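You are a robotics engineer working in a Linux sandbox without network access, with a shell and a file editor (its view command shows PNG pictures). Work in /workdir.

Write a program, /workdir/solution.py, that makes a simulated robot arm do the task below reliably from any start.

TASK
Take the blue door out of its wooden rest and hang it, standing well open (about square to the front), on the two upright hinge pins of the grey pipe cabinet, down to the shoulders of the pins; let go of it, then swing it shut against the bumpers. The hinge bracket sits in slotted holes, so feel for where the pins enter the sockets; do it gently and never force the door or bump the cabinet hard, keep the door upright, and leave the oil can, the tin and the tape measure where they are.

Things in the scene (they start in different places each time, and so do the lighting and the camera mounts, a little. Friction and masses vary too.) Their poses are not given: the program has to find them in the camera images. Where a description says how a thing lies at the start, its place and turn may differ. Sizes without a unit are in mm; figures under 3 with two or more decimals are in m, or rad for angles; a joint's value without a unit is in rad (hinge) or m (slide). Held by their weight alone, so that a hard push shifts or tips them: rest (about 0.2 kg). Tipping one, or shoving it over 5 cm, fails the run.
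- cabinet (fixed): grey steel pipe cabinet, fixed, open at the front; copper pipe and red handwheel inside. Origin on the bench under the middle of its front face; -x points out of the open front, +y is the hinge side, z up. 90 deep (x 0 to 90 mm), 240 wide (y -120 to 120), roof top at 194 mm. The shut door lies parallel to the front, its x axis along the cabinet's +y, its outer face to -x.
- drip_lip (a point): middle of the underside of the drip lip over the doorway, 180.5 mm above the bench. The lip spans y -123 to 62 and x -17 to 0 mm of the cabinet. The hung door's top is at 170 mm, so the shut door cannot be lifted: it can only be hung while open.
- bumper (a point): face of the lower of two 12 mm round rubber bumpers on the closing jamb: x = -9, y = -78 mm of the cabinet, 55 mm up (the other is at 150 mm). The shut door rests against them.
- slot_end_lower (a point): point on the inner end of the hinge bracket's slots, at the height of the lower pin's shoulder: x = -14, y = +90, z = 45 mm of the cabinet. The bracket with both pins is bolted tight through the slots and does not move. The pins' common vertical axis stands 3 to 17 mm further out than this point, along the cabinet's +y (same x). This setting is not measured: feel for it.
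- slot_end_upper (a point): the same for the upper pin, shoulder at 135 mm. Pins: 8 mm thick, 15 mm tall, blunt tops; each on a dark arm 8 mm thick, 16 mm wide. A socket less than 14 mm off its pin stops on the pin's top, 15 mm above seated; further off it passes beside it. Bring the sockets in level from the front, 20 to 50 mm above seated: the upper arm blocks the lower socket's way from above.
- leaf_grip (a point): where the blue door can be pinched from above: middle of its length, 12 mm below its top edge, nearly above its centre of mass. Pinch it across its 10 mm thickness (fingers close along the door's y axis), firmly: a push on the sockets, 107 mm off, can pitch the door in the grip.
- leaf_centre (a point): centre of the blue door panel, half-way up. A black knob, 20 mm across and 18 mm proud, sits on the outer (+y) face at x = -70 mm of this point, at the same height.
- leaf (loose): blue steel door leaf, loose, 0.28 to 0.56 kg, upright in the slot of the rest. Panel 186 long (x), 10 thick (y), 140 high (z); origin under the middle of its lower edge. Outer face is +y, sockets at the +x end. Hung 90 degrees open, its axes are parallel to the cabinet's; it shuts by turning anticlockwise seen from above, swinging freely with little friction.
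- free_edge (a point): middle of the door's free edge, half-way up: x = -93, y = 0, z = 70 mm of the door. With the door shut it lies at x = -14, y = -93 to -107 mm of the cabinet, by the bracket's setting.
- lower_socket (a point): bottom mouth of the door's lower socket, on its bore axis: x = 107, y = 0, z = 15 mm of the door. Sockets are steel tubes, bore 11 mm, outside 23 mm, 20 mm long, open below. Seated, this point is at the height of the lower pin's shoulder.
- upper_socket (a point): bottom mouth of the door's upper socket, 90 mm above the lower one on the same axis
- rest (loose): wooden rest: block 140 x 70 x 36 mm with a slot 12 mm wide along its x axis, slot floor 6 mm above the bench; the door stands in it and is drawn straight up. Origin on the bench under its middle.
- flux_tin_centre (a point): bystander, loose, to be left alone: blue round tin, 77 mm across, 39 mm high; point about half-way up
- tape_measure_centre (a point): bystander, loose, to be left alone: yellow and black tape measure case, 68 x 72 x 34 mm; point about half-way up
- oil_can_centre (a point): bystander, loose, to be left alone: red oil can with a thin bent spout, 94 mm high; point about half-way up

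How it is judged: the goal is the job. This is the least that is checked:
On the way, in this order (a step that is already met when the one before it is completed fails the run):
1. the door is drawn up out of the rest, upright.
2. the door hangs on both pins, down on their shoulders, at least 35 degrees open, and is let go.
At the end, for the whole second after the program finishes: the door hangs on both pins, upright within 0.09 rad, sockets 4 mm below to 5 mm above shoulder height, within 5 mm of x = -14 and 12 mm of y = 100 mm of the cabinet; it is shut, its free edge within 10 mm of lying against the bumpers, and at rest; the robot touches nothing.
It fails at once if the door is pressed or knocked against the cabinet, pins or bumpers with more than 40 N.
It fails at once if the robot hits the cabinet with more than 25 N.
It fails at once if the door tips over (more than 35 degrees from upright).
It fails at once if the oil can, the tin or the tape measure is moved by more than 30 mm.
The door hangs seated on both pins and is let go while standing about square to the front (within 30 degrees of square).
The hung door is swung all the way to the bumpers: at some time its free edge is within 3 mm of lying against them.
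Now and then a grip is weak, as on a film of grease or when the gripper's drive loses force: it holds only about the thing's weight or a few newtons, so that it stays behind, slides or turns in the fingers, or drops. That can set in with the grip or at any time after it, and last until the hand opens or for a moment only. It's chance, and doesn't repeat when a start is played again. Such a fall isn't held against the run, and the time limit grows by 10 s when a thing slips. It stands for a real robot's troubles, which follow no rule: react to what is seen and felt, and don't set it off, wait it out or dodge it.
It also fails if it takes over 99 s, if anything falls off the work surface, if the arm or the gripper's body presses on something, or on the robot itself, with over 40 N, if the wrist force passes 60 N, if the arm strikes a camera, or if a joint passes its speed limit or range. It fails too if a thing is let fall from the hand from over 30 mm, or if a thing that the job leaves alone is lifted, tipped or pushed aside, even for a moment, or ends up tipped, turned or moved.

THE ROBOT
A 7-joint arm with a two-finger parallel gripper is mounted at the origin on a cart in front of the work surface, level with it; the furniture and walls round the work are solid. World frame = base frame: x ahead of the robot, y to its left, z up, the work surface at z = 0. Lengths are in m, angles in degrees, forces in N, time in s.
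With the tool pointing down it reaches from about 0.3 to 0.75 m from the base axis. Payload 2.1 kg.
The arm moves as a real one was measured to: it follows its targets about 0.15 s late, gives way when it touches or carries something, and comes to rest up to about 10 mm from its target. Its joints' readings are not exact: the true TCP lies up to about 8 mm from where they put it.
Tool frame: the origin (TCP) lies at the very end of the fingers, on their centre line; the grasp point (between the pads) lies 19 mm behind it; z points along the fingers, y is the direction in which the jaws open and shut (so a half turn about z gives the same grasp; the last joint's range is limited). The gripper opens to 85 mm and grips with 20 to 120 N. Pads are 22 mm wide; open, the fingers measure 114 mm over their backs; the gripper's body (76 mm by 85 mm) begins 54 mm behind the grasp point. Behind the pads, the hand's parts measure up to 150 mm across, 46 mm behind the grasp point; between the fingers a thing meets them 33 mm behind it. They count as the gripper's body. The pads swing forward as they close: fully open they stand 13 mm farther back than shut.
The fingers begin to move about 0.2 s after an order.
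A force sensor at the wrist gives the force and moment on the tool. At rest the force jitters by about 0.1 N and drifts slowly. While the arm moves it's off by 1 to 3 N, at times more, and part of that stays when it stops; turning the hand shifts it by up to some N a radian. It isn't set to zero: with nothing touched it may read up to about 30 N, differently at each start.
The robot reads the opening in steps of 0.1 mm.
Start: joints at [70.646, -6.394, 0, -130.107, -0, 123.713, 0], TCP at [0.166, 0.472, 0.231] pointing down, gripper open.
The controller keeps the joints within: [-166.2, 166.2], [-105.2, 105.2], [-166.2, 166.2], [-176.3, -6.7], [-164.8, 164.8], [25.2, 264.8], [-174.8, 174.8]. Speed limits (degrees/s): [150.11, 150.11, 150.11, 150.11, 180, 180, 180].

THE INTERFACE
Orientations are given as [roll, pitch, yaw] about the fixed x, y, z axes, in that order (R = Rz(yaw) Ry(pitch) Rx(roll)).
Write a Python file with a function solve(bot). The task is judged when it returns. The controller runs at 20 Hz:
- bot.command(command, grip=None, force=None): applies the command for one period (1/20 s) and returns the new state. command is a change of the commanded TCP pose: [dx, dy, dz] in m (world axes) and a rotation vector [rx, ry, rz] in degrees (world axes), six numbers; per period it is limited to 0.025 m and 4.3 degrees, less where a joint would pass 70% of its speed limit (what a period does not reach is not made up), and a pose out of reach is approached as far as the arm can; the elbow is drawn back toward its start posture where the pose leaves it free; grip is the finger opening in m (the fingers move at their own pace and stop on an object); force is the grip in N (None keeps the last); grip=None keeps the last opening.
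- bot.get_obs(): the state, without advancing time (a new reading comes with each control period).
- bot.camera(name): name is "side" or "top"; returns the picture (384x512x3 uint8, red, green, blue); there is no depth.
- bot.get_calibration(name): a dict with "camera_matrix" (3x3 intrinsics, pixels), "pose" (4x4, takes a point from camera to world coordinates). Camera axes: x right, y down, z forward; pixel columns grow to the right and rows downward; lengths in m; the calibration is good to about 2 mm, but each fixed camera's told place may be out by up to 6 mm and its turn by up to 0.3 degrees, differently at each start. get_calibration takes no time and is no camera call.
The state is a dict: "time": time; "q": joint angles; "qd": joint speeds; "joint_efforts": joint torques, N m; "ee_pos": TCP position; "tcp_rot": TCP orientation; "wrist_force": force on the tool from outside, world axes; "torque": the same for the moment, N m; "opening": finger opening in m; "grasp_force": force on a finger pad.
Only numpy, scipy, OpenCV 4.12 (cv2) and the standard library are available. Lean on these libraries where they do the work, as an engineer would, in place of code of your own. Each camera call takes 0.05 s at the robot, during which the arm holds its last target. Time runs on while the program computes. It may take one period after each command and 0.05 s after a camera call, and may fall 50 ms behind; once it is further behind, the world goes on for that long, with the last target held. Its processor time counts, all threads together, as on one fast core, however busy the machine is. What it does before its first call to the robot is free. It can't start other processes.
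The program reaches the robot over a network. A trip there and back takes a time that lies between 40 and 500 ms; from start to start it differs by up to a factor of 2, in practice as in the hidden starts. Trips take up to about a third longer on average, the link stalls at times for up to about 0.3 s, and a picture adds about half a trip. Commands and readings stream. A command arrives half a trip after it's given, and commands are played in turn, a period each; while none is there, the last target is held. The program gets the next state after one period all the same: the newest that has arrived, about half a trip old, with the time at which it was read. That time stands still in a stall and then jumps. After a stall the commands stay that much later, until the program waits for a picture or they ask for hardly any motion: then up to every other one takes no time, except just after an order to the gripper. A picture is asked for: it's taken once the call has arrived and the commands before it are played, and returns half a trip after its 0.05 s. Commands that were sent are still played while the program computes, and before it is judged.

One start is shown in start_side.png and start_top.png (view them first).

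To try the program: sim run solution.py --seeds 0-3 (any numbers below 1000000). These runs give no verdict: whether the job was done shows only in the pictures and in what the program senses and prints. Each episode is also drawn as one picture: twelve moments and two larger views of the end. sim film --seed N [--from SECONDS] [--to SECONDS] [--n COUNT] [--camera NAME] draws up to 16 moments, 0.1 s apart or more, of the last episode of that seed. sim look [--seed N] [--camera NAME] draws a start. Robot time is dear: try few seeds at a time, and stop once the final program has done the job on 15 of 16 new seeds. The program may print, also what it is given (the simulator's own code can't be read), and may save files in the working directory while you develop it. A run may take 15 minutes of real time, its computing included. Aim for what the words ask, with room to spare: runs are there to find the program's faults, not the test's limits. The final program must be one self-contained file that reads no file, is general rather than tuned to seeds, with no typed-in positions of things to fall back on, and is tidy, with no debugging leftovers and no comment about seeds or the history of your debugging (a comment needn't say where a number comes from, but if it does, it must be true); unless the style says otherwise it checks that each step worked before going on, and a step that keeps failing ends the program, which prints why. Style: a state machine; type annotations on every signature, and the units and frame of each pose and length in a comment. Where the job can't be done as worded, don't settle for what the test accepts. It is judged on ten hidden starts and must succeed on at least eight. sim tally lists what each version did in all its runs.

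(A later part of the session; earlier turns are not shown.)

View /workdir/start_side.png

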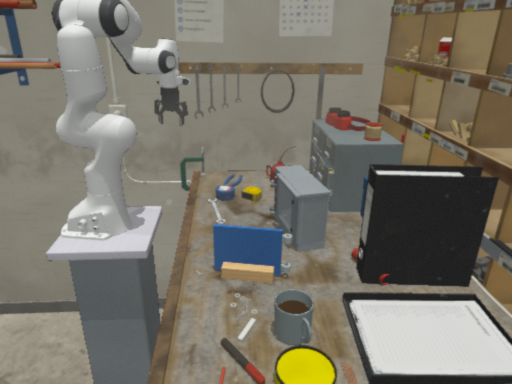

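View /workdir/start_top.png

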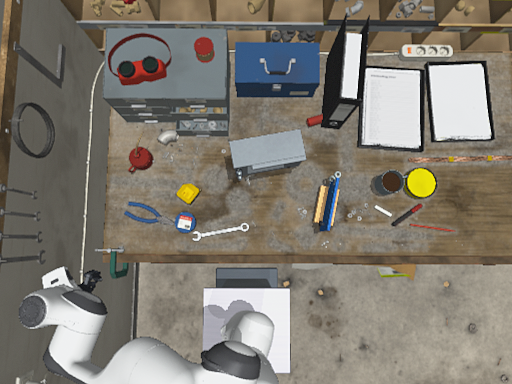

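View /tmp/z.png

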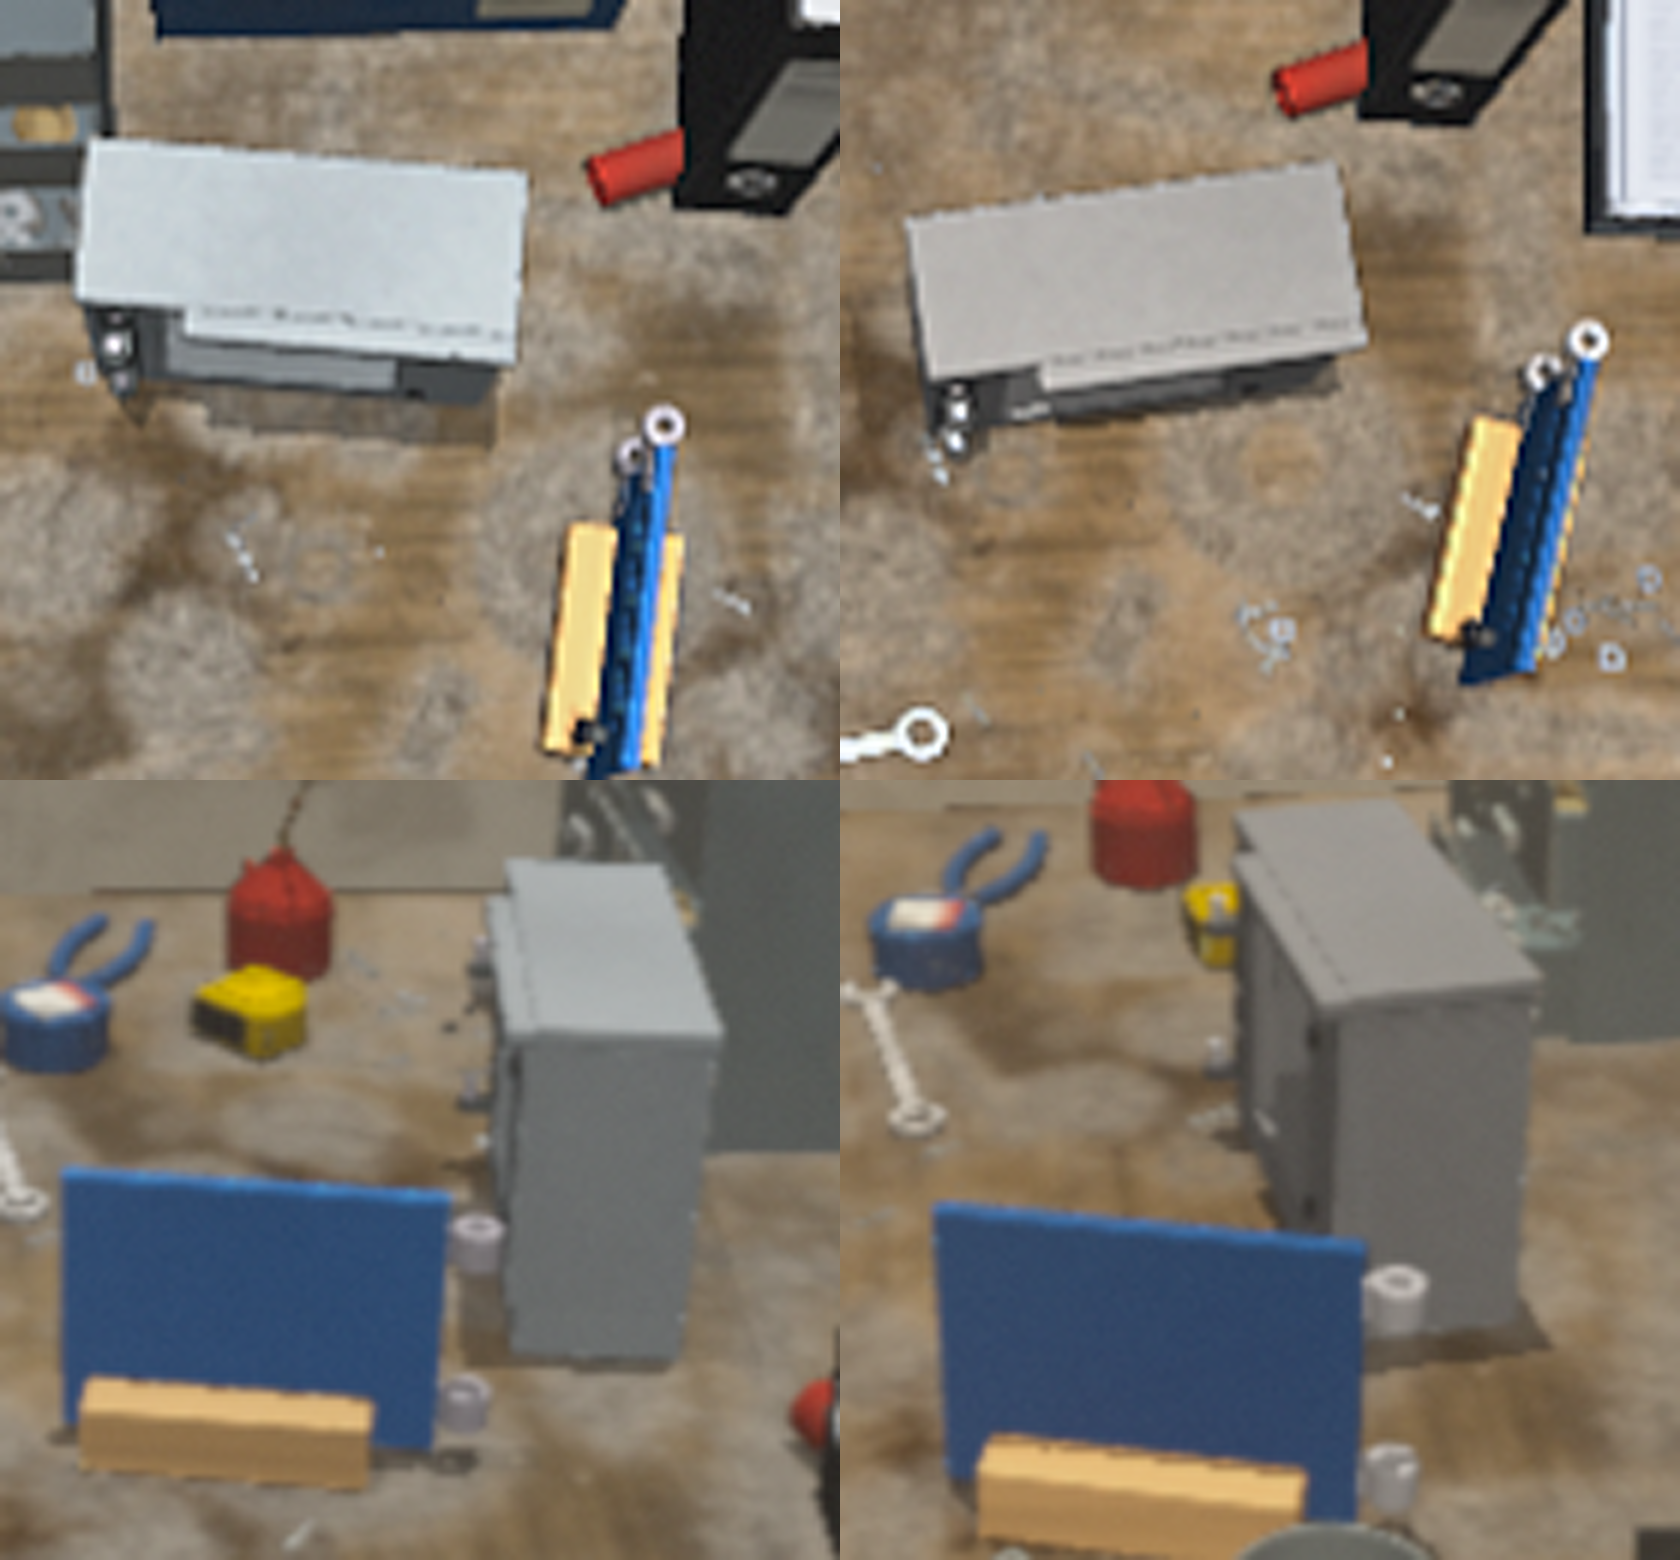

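```bash
cd /workdir; cat > dev/v0.py <<'E'
import pickle,cv2,numpy as np,time
def load(s): return pickle.load(open(f'data/s{s}.pkl','rb'))
def Rz(a): c,s=np.cos(a),np.sin(a); return np.array([[c,-s,0],[s,c,0],[0,0,1.]])
def rect(im,cal,o,u,v,size,interp=cv2.INTER_LINEAR):
    T=np.linalg.inv(cal['pose']);K=cal['camera_matrix']
    H=K@np.column_stack([T[:3,:3]@u,T[:3,:3]@v,T[:3,:3]@o+T[:3,3]])
    return cv2.warpPerspective(im,H,size,flags=interp|cv2.WARP_INVERSE_MAP)
def findcab(d):
    im=cv2.GaussianBlur(d['top'].astype(np.float32),(0,0),0.6); st=.003;N=260;best=(-1,)
    for yaw in np.radians(np.arange(-45,46,2.)):
        R=Rz(yaw);o=np.array([.55,0,.194])-R@np.array([N/2*st,N/2*st,0])
        r=rect(im,d['top_cal'],o,R[:,0]*st,R[:,1]*st,(N,N))
        gx=np.minimum(np.linalg.norm(cv2.Sobel(r,-1,1,0,ksize=1),axis=2),30)
        gy=np.minimum(np.linalg.norm(cv2.Sobel(r,-1,0,1,ksize=1),axis=2),30)
        lx=cv2.blur(gx,(1,80));ly=cv2.blur(gy,(30,1));ins=cv2.blur(gx+gy,(22,72))
        sc=np.roll(lx,-15,1)+np.roll(lx,21,1)+np.roll(ly,41,0)+np.roll(ly,-41,0)-3*ins
        _,m,_,l=cv2.minMaxLoc(sc)
        if m>best[0]: best=(m,o+R@np.array([l[0]*st-.047,l[1]*st,0]),yaw)
    return best
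if __name__=='__main__':
    t=[]
    for s in range(16):
        d=load(s);t0=time.time();m,p,yaw=findcab(d);print(s,m,p,np.degrees(yaw),time.time()-t0)
        R=Rz(yaw);st=.001
        r=rect(d['top'],d['top_cal'],p+R@[.13,.16,0],-R[:,1]*st,-R[:,0]*st,(320,220),cv2.INTER_CUBIC)
        t.append(cv2.resize(r[...,::-1],None,fx=1.5,fy=1.5))
    cv2.imwrite('/tmp/z.png',np.vstack([np.hstack(t[i*4:i*4+4]) for i in range(4)]))
    d=load(4);np.set_printoptions(linewidth=200)
    print(d['top'][112:128,255:275,1]); print(d['side'][210:220,228:245,2]);print((d['side'].astype(float)-d['side2']).std())
E
python3 dev/v0.py
```

View /tmp/z.png

```text
0 107.47540283203125 [ 0.57593377 -0.04477097  0.194     ] -11.0 0.14789581298828125
1 107.04203033447266 [ 0.53543655 -0.04561695  0.194     ] 11.0 0.14018702507019043
2 108.4752426147461 [ 0.67720296 -0.03073121  0.194     ] -7.0 0.1396477222442627
3 105.60521697998047 [ 0.64913311 -0.05456763  0.194     ] 5.0 0.1405317783355713
4 105.76451110839844 [ 0.64371772 -0.0326648   0.194     ] -7.0 0.1401658058166504
5 105.09700775146484 [ 0.6340574 -0.2098079  0.194    ] -7.0 0.14083218574523926
6 106.25566864013672 [ 0.63125451 -0.0434247   0.194     ] -1.0 0.1688237190246582
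7 106.58563232421875 [ 0.65366496 -0.03719646  0.194     ] 1.0 0.15996408462524414
8 106.040283203125 [ 0.57193775 -0.12123009  0.194     ] 7.0 0.14652347564697266
9 106.17884063720703 [ 0.63017151 -0.0947076   0.194     ] -9.0 0.14003634452819824
10 106.96121215820312 [0.59405286 0.03835812 0.194     ] 3.0000000000000004 0.15140628814697266
11 105.95874786376953 [ 0.58290972 -0.10544643  0.194     ] -9.0 0.15770339965820312
12 107.72019958496094 [ 0.58337532 -0.00648751  0.194     ] -11.0 0.16159725189208984
13 106.40040588378906 [ 0.60729565 -0.18268883  0.194     ] -5.0 0.14488458633422852
14 104.92259979248047 [ 0.528103   -0.06339181  0.194     ] 1.0 0.14473962783813477
15 106.36077880859375 [ 0.67605975 -0.06423348  0.194     ] -11.0 0.15603852272033691
[[110 118 131 123 121 125 126 122 134 142 135 122 125 133 134 141 148 138 131 134]
 [113 121 129 119 120 122 123 123 132 140 136 129 133 140 140 137 138 134 132 134]
 [123 123 128 121 121 126 129 133 142 152 145 140 147 144 134 127 129 129 130 130]
 [118 121 125 119 119 127 134 140 149 163 154 149 152 146 130 119 123 123 128 136]
 [113 115 123 118 119 129 137 144 145 155 154 154 152 153 136 122 125 128 133 140]
 [109 116 125 121 123 126 133 143 151 149 150 145 151 151 139 127 128 131 136 137]
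 [171 173 178 175 149 145 147 156 146 129 139 128 125 121 131 120 126 131 133 137]
 [213 209 210 211 190 188 189 191 177 172 183 177 169 163 168 161 152 152 153 156]
 [207 206 207 205 206 204 205 207 211 215 215 214 211 208 204 199 191 193 193 193]
 [207 205 204 206 203 202 204 205 205 205 204 205 202 202 202 205 207 208 208 208]
 [205 203 202 201 201 200 202 203 202 201 203 203 203 203 204 203 204 204 204 203]
 [201 201 201 200 200 201 200 203 201 202 204 203 202 205 205 202 202 204 202 204]
 [200 201 201 200 201 201 201 199 203 204 205 204 203 202 203 201 202 204 205 205]
 [200 201 201 201 200 202 200 201 200 202 202 201 202 200 201 201 202 204 202 205]
 [202 201 202 199 200 200 200 201 201 201 200 203 202 200 200 201 202 202 201 202]
 [200 201 200 199 198 201 201 202 202 201 200 199 201 201 202 203 200 203 202 202]]
[[ 98  87  80  72  71  69  69  70  72  72  73  77  79  79  82  83  82]
 [108  99  91  80  73  71  71  72  68  70  70  72  72  78  77  79  81]
 [110 107  97  87  78  75  76  73  73  74  74  79  82  84  87  92  96]
 [120 114 107  96  88  84  84  81  82  84  89  95  98 100 102 103 108]
 [157 147 139 130 125 123 121 115 110 112 117 118 119 120 118 120 120]
 [179 175 172 171 170 169 169 166 168 168 173 166 157 159 161 155 148]
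 [146 144 144 149 152 155 158 163 171 176 180 177 176 179 178 173 171]
 [116 119 119 120 124 124 126 131 138 142 142 142 143 143 143 140 139]
 [116 113 113 116 115 114 114 115 116 117 116 115 115 113 116 115 114]
 [114 112 113 114 115 115 113 112 113 112 113 113 110 110 111 111 111]]
1.2827713965461656
```

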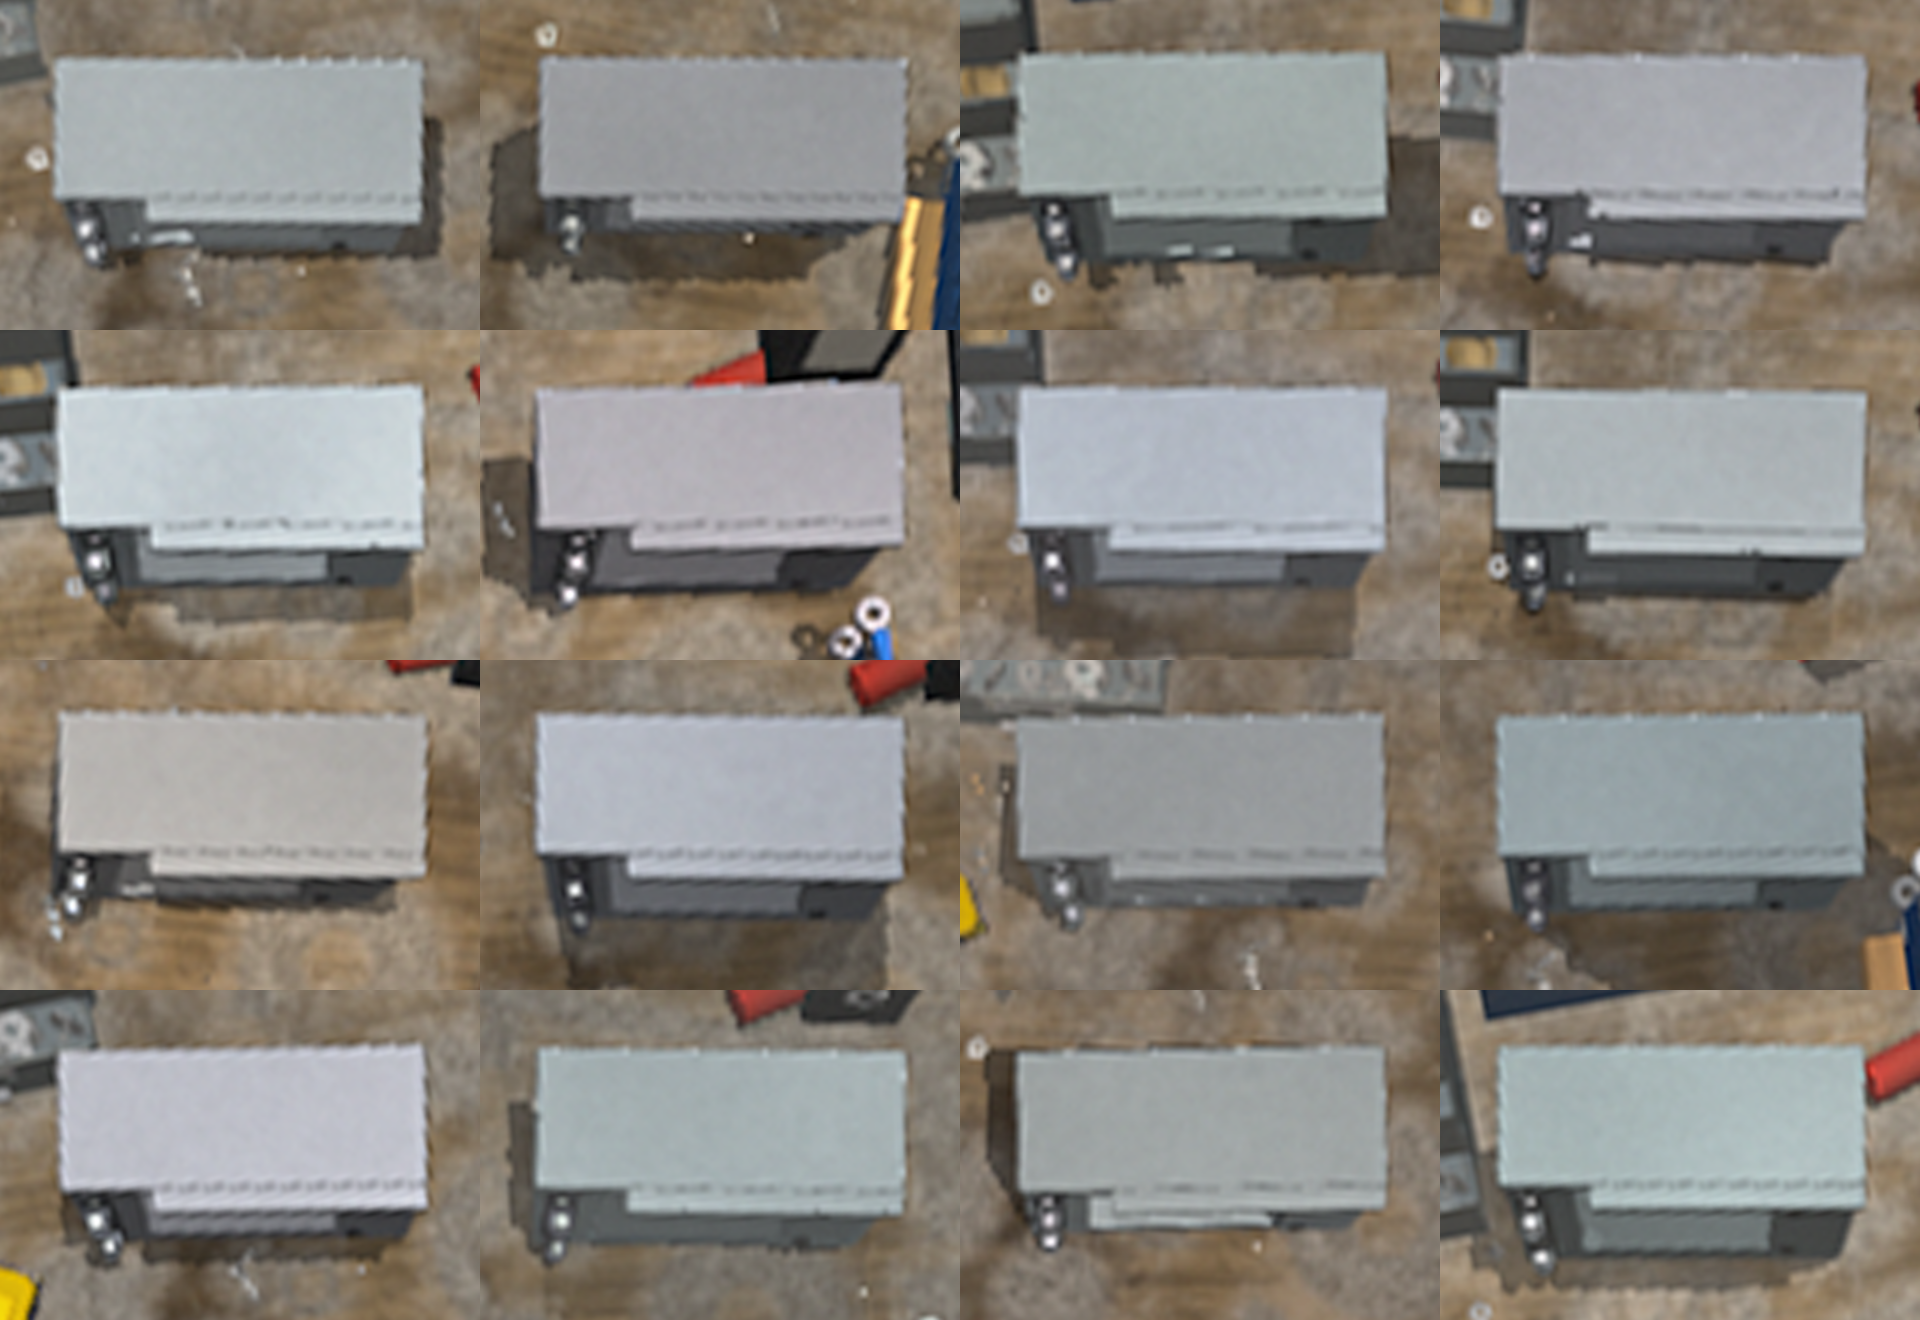

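```bash
cd /workdir; cat > dev/v1.py <<'E'
import sys; sys.path.insert(0,'dev')
from v0 import *
from scipy.optimize import least_squares
from scipy.ndimage import map_coordinates
def proj(cal,P):
    T=cal['pose'];c=(P-T[:3,3])@T[:3,:3];u=c@cal['camera_matrix'].T;return u[...,:2]/u[...,2:]
def measure(im,uv,n,R):
    s=np.arange(-R-1,R+1.01,.25)
    g=(uv[:,None]+n[:,None]*s[None,:,None]).astype(np.float32)
    p=cv2.remap(im,g[...,0],g[...,1],cv2.INTER_CUBIC)
    d=np.linalg.norm(p[:,4:]-p[:,:-4],axis=2);ss=s[2:-2]
    k=d[:,2:-2].argmax(1)+2;pk=d[np.arange(len(d)),k]
    w=np.maximum(d-.5*pk[:,None],0)*(abs(ss[None]-ss[k][:,None])<1.3)
    return (w*ss).sum(1)/w.sum(1),pk
def segs(m):
    xb,yw,xl,zl,yl=m
    z=.194
    return [([xb,-yw,z],[xb,yw,z]),([0,yw,z],[xb,yw,z]),([0,-yw,z],[xb,-yw,z]),([0,.066,z],[0,yw,z]),([xl,-yw,zl],[xl,.06,zl])]
out=[];avg=[];avs=[]
for s in range(16):
    d=load(s);m,p,yaw=findcab(d);im=d['top'].astype(np.float32);cal=d['top_cal']
    x=np.array([p[0],p[1],yaw,.092,.123,-.017])
    def pts(x):
        P=[];D=[]
        for a,b in segs([x[3],x[4],x[5],.186,.062]):
            a,b=np.array(a),np.array(b);n=int(np.linalg.norm(b-a)/.003);t=np.linspace(0,1,n+4)[2:-2,None] if 0 else None
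            n=40;t=np.linspace(.06,.94,n)[:,None]
            P.append(a+(b-a)*t);D.append(np.tile((b-a)/np.linalg.norm(b-a),(n,1)))
        R=Rz(x[2]);return np.vstack(P)@R.T+[x[0],x[1],0],np.vstack(D)@R.T
    for R in (3,2,1.5):
        P,D=pts(x);uv=proj(cal,P);t=proj(cal,P+D*.001)-uv;t/=np.linalg.norm(t,axis=1)[:,None];n=t[:,::-1]*[1,-1]
        o,pk=measure(im,uv,n,R);q=uv+n*o[:,None]
        r=least_squares(lambda x:((proj(cal,pts(x)[0])-q)*n).sum(1),x,loss='soft_l1',f_scale=.3,x_scale=.001);x=r.x
    print(s,np.round(x*1000,1),np.round(r.fun.std(),2))
    R=Rz(x[2]);st=.00025;o=np.array([x[0],x[1],.150])
    r=rect(d['top'],cal,o+R@[.015,.13,0],-R[:,1]*st,-R[:,0]*st,(240,280),cv2.INTER_CUBIC)[...,::-1].copy()
    for y in (.093,.107): cv2.drawMarker(r,(int((.13-y)/st),int(.029/st)),(0,0,255),0,8)
    out.append(r)
cv2.imwrite('/tmp/z.png',np.vstack([np.hstack(out[i*8:i*8+8]) for i in range(2)]))
E
python3 dev/v1.py
```

View /tmp/z.png

```text
0 [ 574.1  -42.4 -197.5   93.2  122.5  -13.6] 0.28
1 [534.5 -47.  186.2  92.7 121.8 -13.6] 0.16
2 [ 677.7  -31.7 -119.8   94.2  122.7  -12.3] 0.28
3 [649.5 -55.3  81.4  93.2 122.  -13. ] 0.27
4 [ 643.3  -32.4 -117.9   92.7  121.5  -12.6] 0.19
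5 [ 634.6 -210.6 -100.6   92.9  121.3  -13.3] 0.23
6 [630.4 -43.7 -21.4  92.8 121.9 -13.1] 0.17
7 [650.3 -36.5   5.8  93.2 122.2 -13.1] 0.18
8 [ 573.4 -121.8  110.1   93.3  122.1  -13.1] 0.18
9 [ 630.6  -94.  -168.8   92.7  121.9  -12.7] 0.15
10 [593.9  37.9  63.1  93.4 121.9 -12.8] 0.21
11 [ 583.9 -105.9 -150.4   92.8  122.   -12.4] 0.16
12 [ 581.6   -8.  -177.    92.9  121.7  -12.9] 0.15
13 [ 604.5 -182.2  -98.2   93.2  122.4  -13.1] 0.21
14 [527.2 -65.4  48.6  91.4 122.4 -22.5] 0.55
15 [ 676.1  -64.9 -192.3   92.8  121.8  -12.3] 0.15
```

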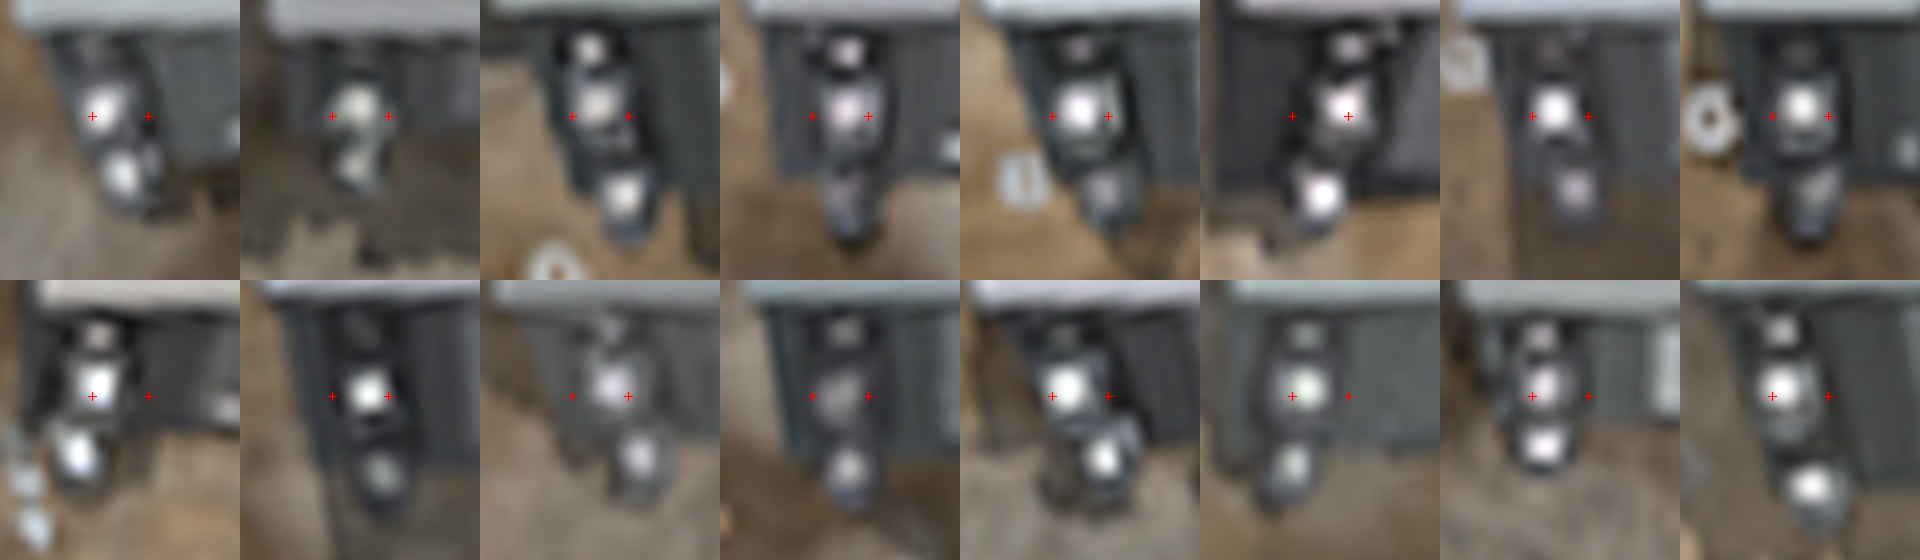

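```bash
cd /workdir; cat > dev/vis.py <<'E'
from __future__ import annotations
from dataclasses import dataclass
import cv2
import numpy as np
from scipy.optimize import least_squares
from scipy.spatial.transform import Rotation
Array=np.ndarray
ROOF_Z=0.194; PIN_X=-0.014; PIN_Y=(0.093,0.107); PIN_TOP_Z=0.150
DOOR_HALF=np.array([.093,.005,.070]); REST_FLOOR_Z=.006
RING=np.array([.107,0,.125])

def pose(xyz, yaw=0.0, pitch=0.0, roll=0.0):
    T=np.eye(4); T[:3,:3]=Rotation.from_euler('xyz',[roll,pitch,yaw]).as_matrix(); T[:3,3]=xyz; return T
def apply(T,p): return np.asarray(p)@T[:3,:3].T+T[:3,3]
def nudge(T,d):
    out=T.copy(); out[:3,:3]=T[:3,:3]@cv2.Rodrigues(np.array(d[3:],float))[0]; out[:3,3]+=T[:3,:3]@d[:3]; return out

@dataclass
class View:
    image: Array
    matrix: Array
    pose: Array
    def project(self,P):
        u=((P-self.pose[:3,3])@self.pose[:3,:3])@self.matrix.T
        return u[...,:2]/u[...,2:]
    def rectify(self,image,plane,step,size):
        T=np.linalg.inv(self.pose)@plane
        H=self.matrix@np.column_stack([T[:3,0]*step,T[:3,1]*step,T[:3,3]])
        return cv2.warpPerspective(image,H,size,flags=cv2.INTER_CUBIC|cv2.WARP_INVERSE_MAP)
    def blueness(self):
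        r,g,b=cv2.split(self.image); return np.clip((b-r)/(b+r+20)/.2,0,1)
def sample(im,uv):
    uv=uv.astype(np.float32); return cv2.remap(im,uv[...,0],uv[...,1],cv2.INTER_LINEAR)

def search_cabinet(top):
    im=cv2.GaussianBlur(top.image,(0,0),0.6); st=.003;N=260;best=(-np.inf,None)
    for yaw in np.radians(np.arange(-45,46,2.)):
        plane=pose([.55,0,ROOF_Z],yaw)@pose([-N/2*st,-N/2*st,0])
        r=top.rectify(im,plane,st,(N,N))
        gx=np.minimum(np.linalg.norm(cv2.Sobel(r,-1,1,0,ksize=1),axis=2),30)
        gy=np.minimum(np.linalg.norm(cv2.Sobel(r,-1,0,1,ksize=1),axis=2),30)
        lx=cv2.blur(gx,(1,80));ly=cv2.blur(gy,(30,1));ins=cv2.blur(gx+gy,(22,72))
        sc=np.roll(lx,-15,1)+np.roll(lx,20,1)+np.roll(ly,41,0)+np.roll(ly,-41,0)-3*ins
        _,m,_,l=cv2.minMaxLoc(sc)
        if m>best[0]: best=(m,plane@pose([(l[0]-15)*st+.045-.0915,l[1]*st,-ROOF_Z])@pose([.090,0,0])@pose([0,0,0]))
        if m>=best[0]: best=(m,plane@pose([l[0]*st-.046,l[1]*st,-ROOF_Z]))
    return best

def search_door(views,base_z=REST_FLOOR_Z):
    top,side=views['top'],views['side']
    bt,bs=top.blueness(),side.blueness()
    gx,gy=np.meshgrid(np.arange(.2,.8,.005),np.arange(-.5,.5,.005))
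    g=np.stack([gx,gy,np.full_like(gx,base_z)],-1)
    ok=(sample(bs,side.project(g+[0,0,.09]))>.5)&(sample(cv2.dilate(bt,np.ones((5,5))),top.project(g+[0,0,.14]))>.5)
    c=g[ok]
    xs=np.linspace(-.085,.085,7)
    face=np.array([[x,0,z] for x in xs for z in (.05,.09,.13)])
    rim=np.array([[x,0,.155] for x in xs]+[[x,0,z] for x in (-.105,.105) for z in (.05,.07,.09,.13)])
    edge=np.array([[x,0,.135] for x in xs]);off=np.array([[x,y,.14] for x in xs for y in (-.014,.045)]+[[-.115,0,.14],[.107,0,.125]])
    best=(-np.inf,None)
    for yaw in np.radians(np.arange(-60,61,3.)):
        R=pose([0,0,0],yaw)
        f=lambda v,b,p: sample(b,v.project(c[:,None]+apply(R,p))).mean(1)
        sc=f(side,bs,face)-f(side,bs,rim)+f(top,bt,edge)-f(top,bt,off)
        k=sc.argmax()
        if sc[k]>best[0]: best=(sc[k],pose(c[k],yaw))
    return best

def segment(a,b,n):
    a,b=np.array(a,float),np.array(b,float)
    P=a+(b-a)*np.linspace(.08,.92,n)[:,None]
    return np.stack([P,P+(b-a)/np.linalg.norm(b-a)*.001],1)

def cabinet_edges(name):
    x0,x1,y,z=-.0015,.0915,.122,ROOF_Z
    if name=='top':
        return np.vstack([segment([x1,-y,z],[x1,y,z],40),segment([x0,y,z],[x1,y,z],20),segment([x0,-y,z],[x1,-y,z],20),segment([x0,.066,z],[x0,y,z],15),segment([-.0145,-y,.186],[-.0145,.06,.186],25)])
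    return np.vstack([segment([x1,-y,z],[x1,y,z],20),segment([x0,y,z],[x1,y,z],15),segment([x0,-y,z],[x1,-y,z],15),segment([.09,-.12,.0],[.09,-.12,.18],25)])

def door_edges(view,T,lowest):
    """silhouette"""
    eye=apply(np.linalg.inv(T),view.pose[:3,3])-[0,0,.07]
    out=[]
    for ax in (0,2):
        i,j=[k for k in range(3) if k!=ax]
        for si in (-1,1):
            for sj in (-1,1):
                if (si*eye[i]>DOOR_HALF[i])!=(sj*eye[j]>DOOR_HALF[j]):
                    a=np.zeros(3);a[i]=si*DOOR_HALF[i];a[j]=sj*DOOR_HALF[j];b=a.copy();a[ax]=-DOOR_HALF[ax];b[ax]=DOOR_HALF[ax]
                    out.append(segment(a+[0,0,.07],b+[0,0,.07],36))
    e=np.vstack(out)
    return e[e[:,0,2]>=lowest]

def match_edges(view,T,edges,reach,blue):
    uv=view.project(apply(T,edges));t=uv[:,1]-uv[:,0];uv=uv[:,0]
    n=t[:,::-1]*[1,-1]/np.linalg.norm(t,axis=1)[:,None]
    s=np.arange(-reach-1,reach+1.01,.25)
    g=(uv[:,None]+n[:,None]*s[None,:,None]).astype(np.float32)
    p=cv2.remap(view.image,g[...,0],g[...,1],cv2.INTER_CUBIC)
    d=p[:,4:]-p[:,:-4];ss=s[2:-2]
    if blue:
        out=np.sign(((uv-view.project(apply(T,[0,0,.07])))*n).sum(1))
        d=(d[...,0]-d[...,2])*out[:,None]
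    else: d=np.linalg.norm(d,axis=2)
    k=d[:,2:-2].argmax(1)+2;pk=d[np.arange(len(d)),k]
    w=np.maximum(d-.5*pk[:,None],1e-6)*(abs(ss[None]-ss[k][:,None])<1.3)
    q=uv+n*((w*ss).sum(1)/w.sum(1))[:,None]
    ok=pk>(10 if blue else 6)
    b=view.blueness()
    if blue: ok&=(sample(b,(q-1.5*n*out[:,None])[None])[0]>.6)
    else: ok&=np.maximum(sample(b,(q-2*n)[None])[0],sample(b,(q+2*n)[None])[0])<.7
    return edges[ok,0],q[ok],n[ok]

def find_ring(top,T,reach=.012):
    st=.0005;h=int((reach+.015)/st)
    plane=T@pose(RING-[h*st,h*st,0])
    r=top.rectify(top.image.min(2),plane,st,(2*h+1,2*h+1))
    y,x=np.mgrid[-30:31,-30:31]*st;rad=np.hypot(x,y)
    tpl=cv2.GaussianBlur(((rad>.0055)&(rad<.0115)).astype(np.float32),(0,0),3)
    m=cv2.matchTemplate(r,tpl,cv2.TM_CCOEFF_NORMED,mask=(rad<.015).astype(np.float32))
    _,sc,_,l=cv2.minMaxLoc(m)
    return apply(plane,[(l[0]+30)*st,(l[1]+30)*st,0]),sc

def find_pin(top,cab):
    st=.00025;x0,y0=PIN_X-.016,PIN_Y[0]-.016
    r=top.rectify(top.image.mean(2),cab@pose([x0,y0,PIN_TOP_Z]),st,(129,185))
    d=cv2.GaussianBlur(r,(0,0),.002/st)-cv2.GaussianBlur(r,(0,0),.004/st)
    _,sc,_,l=cv2.minMaxLoc(d[58:127,54:75])
    return np.array([x0+(l[0]+54)*st,y0+(l[1]+58)*st]),sc

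def survey(views):
    cs,cab=search_cabinet(views['top']);ds,door=search_door(views)
    told={k:v.pose for k,v in views.items()}
    sig=np.array([.0035]*3+[.003]*3)
    def unpack(x):
        return (nudge(cab,np.r_[x[0:2],0,0,0,x[2]]),nudge(door,np.r_[x[3:5],0,0,0,x[5]]),
          {k:View(v.image,v.matrix,nudge(told[k],x[6+6*i:12+6*i])) for i,(k,v) in enumerate(views.items())})
    x=np.zeros(18)
    for reach in (5,3,2,1.5):
        C,D,V=unpack(x)
        M=[(k,0,match_edges(v,C,cabinet_edges(k),reach if k=='side' else min(reach,2),False)) for k,v in V.items()]+[(k,1,match_edges(v,D,door_edges(v,D,.04),reach,True)) for k,v in V.items()]
        def res(x):
            C,D,V=unpack(x)
            return np.concatenate([((V[k].project(apply((C,D)[o],P))-q)*n).sum(1)/.5 for k,o,(P,q,n) in M]+[x[6:]/np.tile(sig,2)])
        r=least_squares(res,x,loss='soft_l1',x_scale=.003,max_nfev=8);x=r.x
    return (*unpack(x),M,x,cs,ds)
E
cat > dev/t1.py <<'E'
import sys,pickle,time; sys.path.insert(0,'dev')
from vis import *
np.set_printoptions(linewidth=200,precision=1,suppress=True)
out=[]
for s in range(16):
    d=pickle.load(open(f'data/s{s}.pkl','rb'))
    views={k:View(d[k].astype(np.float32),d[k+'_cal']['camera_matrix'],d[k+'_cal']['pose']) for k in ('top','side')}
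    t0=time.time();C,D,V,M,x,cs,ds=survey(views);t=time.time()-t0
    ring,rs=find_ring(V['top'],D);pin,ps=find_pin(V['top'],C)
    yaw=lambda T:np.degrees(np.arctan2(T[1,0],T[0,0]))
    print(s,'%.2fs %.0f %.2f'%(t,cs,ds),C[:2,3]*1e3,'%.1f'%yaw(C),D[:2,3]*1e3,'%.1f'%yaw(D),'ring',(apply(np.linalg.inv(D),ring)-RING)[:2]*1e3,'%.2f'%rs,'pin',pin*1e3,'%.0f'%ps,x[6:]*1e3)
    H=C@pose([-.014,pin[1],0]);Hi=np.linalg.inv(H)
    rest=apply(Hi@D,[[a,b,0] for a in np.linspace(-.07,.07,15) for b in (-.035,.035)])
    print('    rest dist',np.hypot(*rest[:,:2].T).min().round(3),'grip in cab',apply(np.linalg.inv(C)@D,[0,0,0])*1e3)
    row=[]
    for k in ('top','side'):
        c=V[k].project((C[:3,3]+D[:3,3])/2+[0,0,.1]).astype(int)-[85 if k=='top' else 60,60];f=4
        im=cv2.resize(d[k][c[1]:c[1]+130,c[0]:c[0]+(140 if k=='top' else 110),::-1],None,fx=f,fy=f,interpolation=cv2.INTER_CUBIC)
        for kk,o,(P,q,n) in M:
            if kk==k:
                for u in V[k].project(apply((C,D)[o],P)): cv2.circle(im,tuple(((u-c+.5)*f-.5).round().astype(int)),1,(0,0,255),-1)
        if k=='top':
            for a in np.radians([60,90]):
                u=V[k].project(apply(H,[[0,0,.035],[-.2*np.sin(a),-.2*np.cos(a),.035]]));u=((u-c+.5)*f).astype(int);cv2.line(im,tuple(u[0]),tuple(u[1]),(0,255,0),1)
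        row.append(im)
    out.append(np.hstack(row))
cv2.imwrite('/tmp/z.png',np.vstack([np.hstack([out[a],out[b]]) for a,b in ((0,1),(5,10),(13,14))]))
E
python3 dev/t1.py
```

View /tmp/z.png

```text
0 0.39s 106 1.98 [571.3 -38.7] -11.3 [ 536.4 -281.2] 0.6 ring [-0.  2.] 0.96 pin [-14.  104.5] 55 [ -2.1  -0.3   0.2  -3.5  -1.6   1.   -0.3  -8.9 -10.8  -4.3  -1.6   0.5]
    rest dist 0.312 grip in cab [  13.4 -244.7    6. ]
1 0.33s 105 1.98 [538.5 -45.5] 10.6 [ 530.6 -229.6] 3.2 ring [-0.   1.5] 0.94 pin [-12.5 100.8] 48 [ -0.8  -3.4  -3.4  -0.8  -0.8   1.4  -2.8 -12.7  -3.5  -4.4  -4.2  -3.4]
    rest dist 0.246 grip in cab [ -41.7 -179.4    6. ]
2 0.33s 107 2.00 [673.4 -29.2] -6.7 [ 499.  -319.9] -2.6 ring [0.5 2. ] 0.96 pin [-13.2 101. ] 46 [-2.5 -0.3 -2.  -5.4 -0.4  0.9 -0.1 -3.9 -9.  -3.6 -3.4  5.4]
    rest dist 0.375 grip in cab [-139.4 -308.9    6. ]
3 0.32s 104 2.00 [650.9 -50.2] 4.5 [ 452.7 -351.1] -12.9 ring [0.5 1. ] 0.96 pin [-13.7  98.8] 49 [ -2.7  -0.7  -3.1  -0.9  -2.5   3.7  -0.2  -3.1 -11.5   1.8  -3.8  -1. ]
    rest dist 0.393 grip in cab [-221.3 -284.3    6. ]
4 0.34s 104 2.00 [649.7 -32.7] -6.5 [ 488.9 -227.2] -11.1 ring [-0.   2.5] 0.97 pin [-14. 101.] 61 [-0.1 -1.8 -6.9  1.4 -0.2 -0.2 -1.2 -5.4 -1.6 -2.  -0.4 -1.3]
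    rest dist 0.288 grip in cab [-137.5 -211.5    6. ]
5 0.32s 104 2.00 [ 636.2 -208. ] -5.5 [ 468.1 -320.6] 1.2 ring [0.5 0.5] 0.95 pin [-13.2  95.2] 69 [ -0.9  -0.8 -13.2  -1.9  -3.3   0.5  -0.3 -16.9  -3.3 -16.6  -0.9   0.8]
    rest dist 0.196 grip in cab [-156.5 -128.2    6. ]
6 0.31s 105 2.00 [632.  -39.7] -1.4 [ 441.1 -364.1] -2.3 ring [1.5 0. ] 0.95 pin [-13.7 101.8] 67 [ -2.3  -0.5  -2.3  -0.3  -2.    3.6  -0.1  -4.9 -11.3  -4.7  -3.9  -0.7]
    rest dist 0.409 grip in cab [-183. -329.    6.]
7 0.33s 105 2.00 [641.5 -28.6] 0.3 [ 402.3 -256.7] 7.7 ring [-0.  -0.5] 0.96 pin [-13.2 100.5] 61 [ -2.   -1.  -10.9 -10.   -5.1   3.4  -0.5  -3.5  -5.8  -0.1  -5.5  -0.7]
    rest dist 0.326 grip in cab [-240.3 -226.9    6. ]
8 0.30s 105 2.00 [ 576.5 -121.5] 6.3 [ 484.3 -357.4] -17.3 ring [1. 2.] 0.96 pin [-12.7 105.5] 70 [ 0.  -1.1 -0.8  0.2 -0.3  0.3 -1.  -5.1 -1.4 -1.5 -1.2  0. ]
    rest dist 0.309 grip in cab [-117.6 -224.3    6. ]
9 0.30s 104 1.98 [629.3 -91.2] -9.7 [ 488.5 -301.6] -13.8 ring [1.5 2. ] 0.95 pin [-14.8  98. ] 72 [-1.3  2.2 -4.  -0.7 -1.6  0.3  3.2 -8.1 -3.5 -4.6  3.3 -0.7]
    rest dist 0.3 grip in cab [-103.2 -231.2    6. ]
10 0.32s 106 2.00 [595.5  40.2] 3.6 [ 471.7 -395.1] -17.0 ring [-0.5  1.5] 0.96 pin [-13.5  97. ] 44 [-1.1 -0.  -1.6 -0.4 -0.8  0.3  0.2 -0.6 -1.6 -2.6  0.3 -1.5]
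    rest dist 0.503 grip in cab [-150.6 -426.7    6. ]
11 0.32s 104 1.96 [ 589.2 -104.3] -8.5 [ 461.2 -277. ] -3.7 ring [0.5 2. ] 0.95 pin [-15. 100.] 26 [-0.8 -2.4 -3.7  0.6 -1.1 -0.2 -1.7 -0.  -1.  -2.7 -2.7  2.3]
    rest dist 0.25 grip in cab [-101.1 -189.7    6. ]
12 0.33s 106 1.98 [579.9  -2.7] -10.3 [ 487.4 -280.2] 10.0 ring [0. 1.] 0.96 pin [-13.7 104. ] 63 [ -2.2   0.   -7.7  -2.8  -3.    1.8   0.6 -11.9 -13.5  -5.7  -1.1  -0. ]
    rest dist 0.338 grip in cab [ -41.6 -289.6    6. ]
13 0.36s 105 2.00 [ 601.1 -181.4] -5.6 [ 392.7 -338.6] 6.3 ring [ 0.5 -0.5] 0.94 pin [-13.2 103.8] 55 [ 0.1 -0.1 -2.8 -3.6 -1.5  3.1  0.  -6.1 -1.2 -6.  -1.  -3.9]
    rest dist 0.26 grip in cab [-192.1 -176.8    6. ]
14 0.33s 105 2.00 [525.1 -67. ] 2.1 [ 383.6 -365.3] -0.3 ring [ 0.5 -0.5] 0.94 pin [-12.5 103.8] 53 [ 1.3 -0.3  0.1 -1.6  0.4  1.6 -0.2 -8.2 -0.  -1.4 -1.2 -1.5]
    rest dist 0.371 grip in cab [-152.6 -292.8    6. ]
15 0.34s 104 2.00 [679.6 -61.7] -10.9 [ 473.3 -348.5] 16.2 ring [ 1. -1.] 0.95 pin [-13.2 105.8] 61 [ -2.   -1.1  -6.7  -0.4  -2.1   2.   -0.7 -12.5 -10.   -6.4  -1.2  -7.2]
    rest dist 0.374 grip in cab [-148.6 -320.5    6. ]
```

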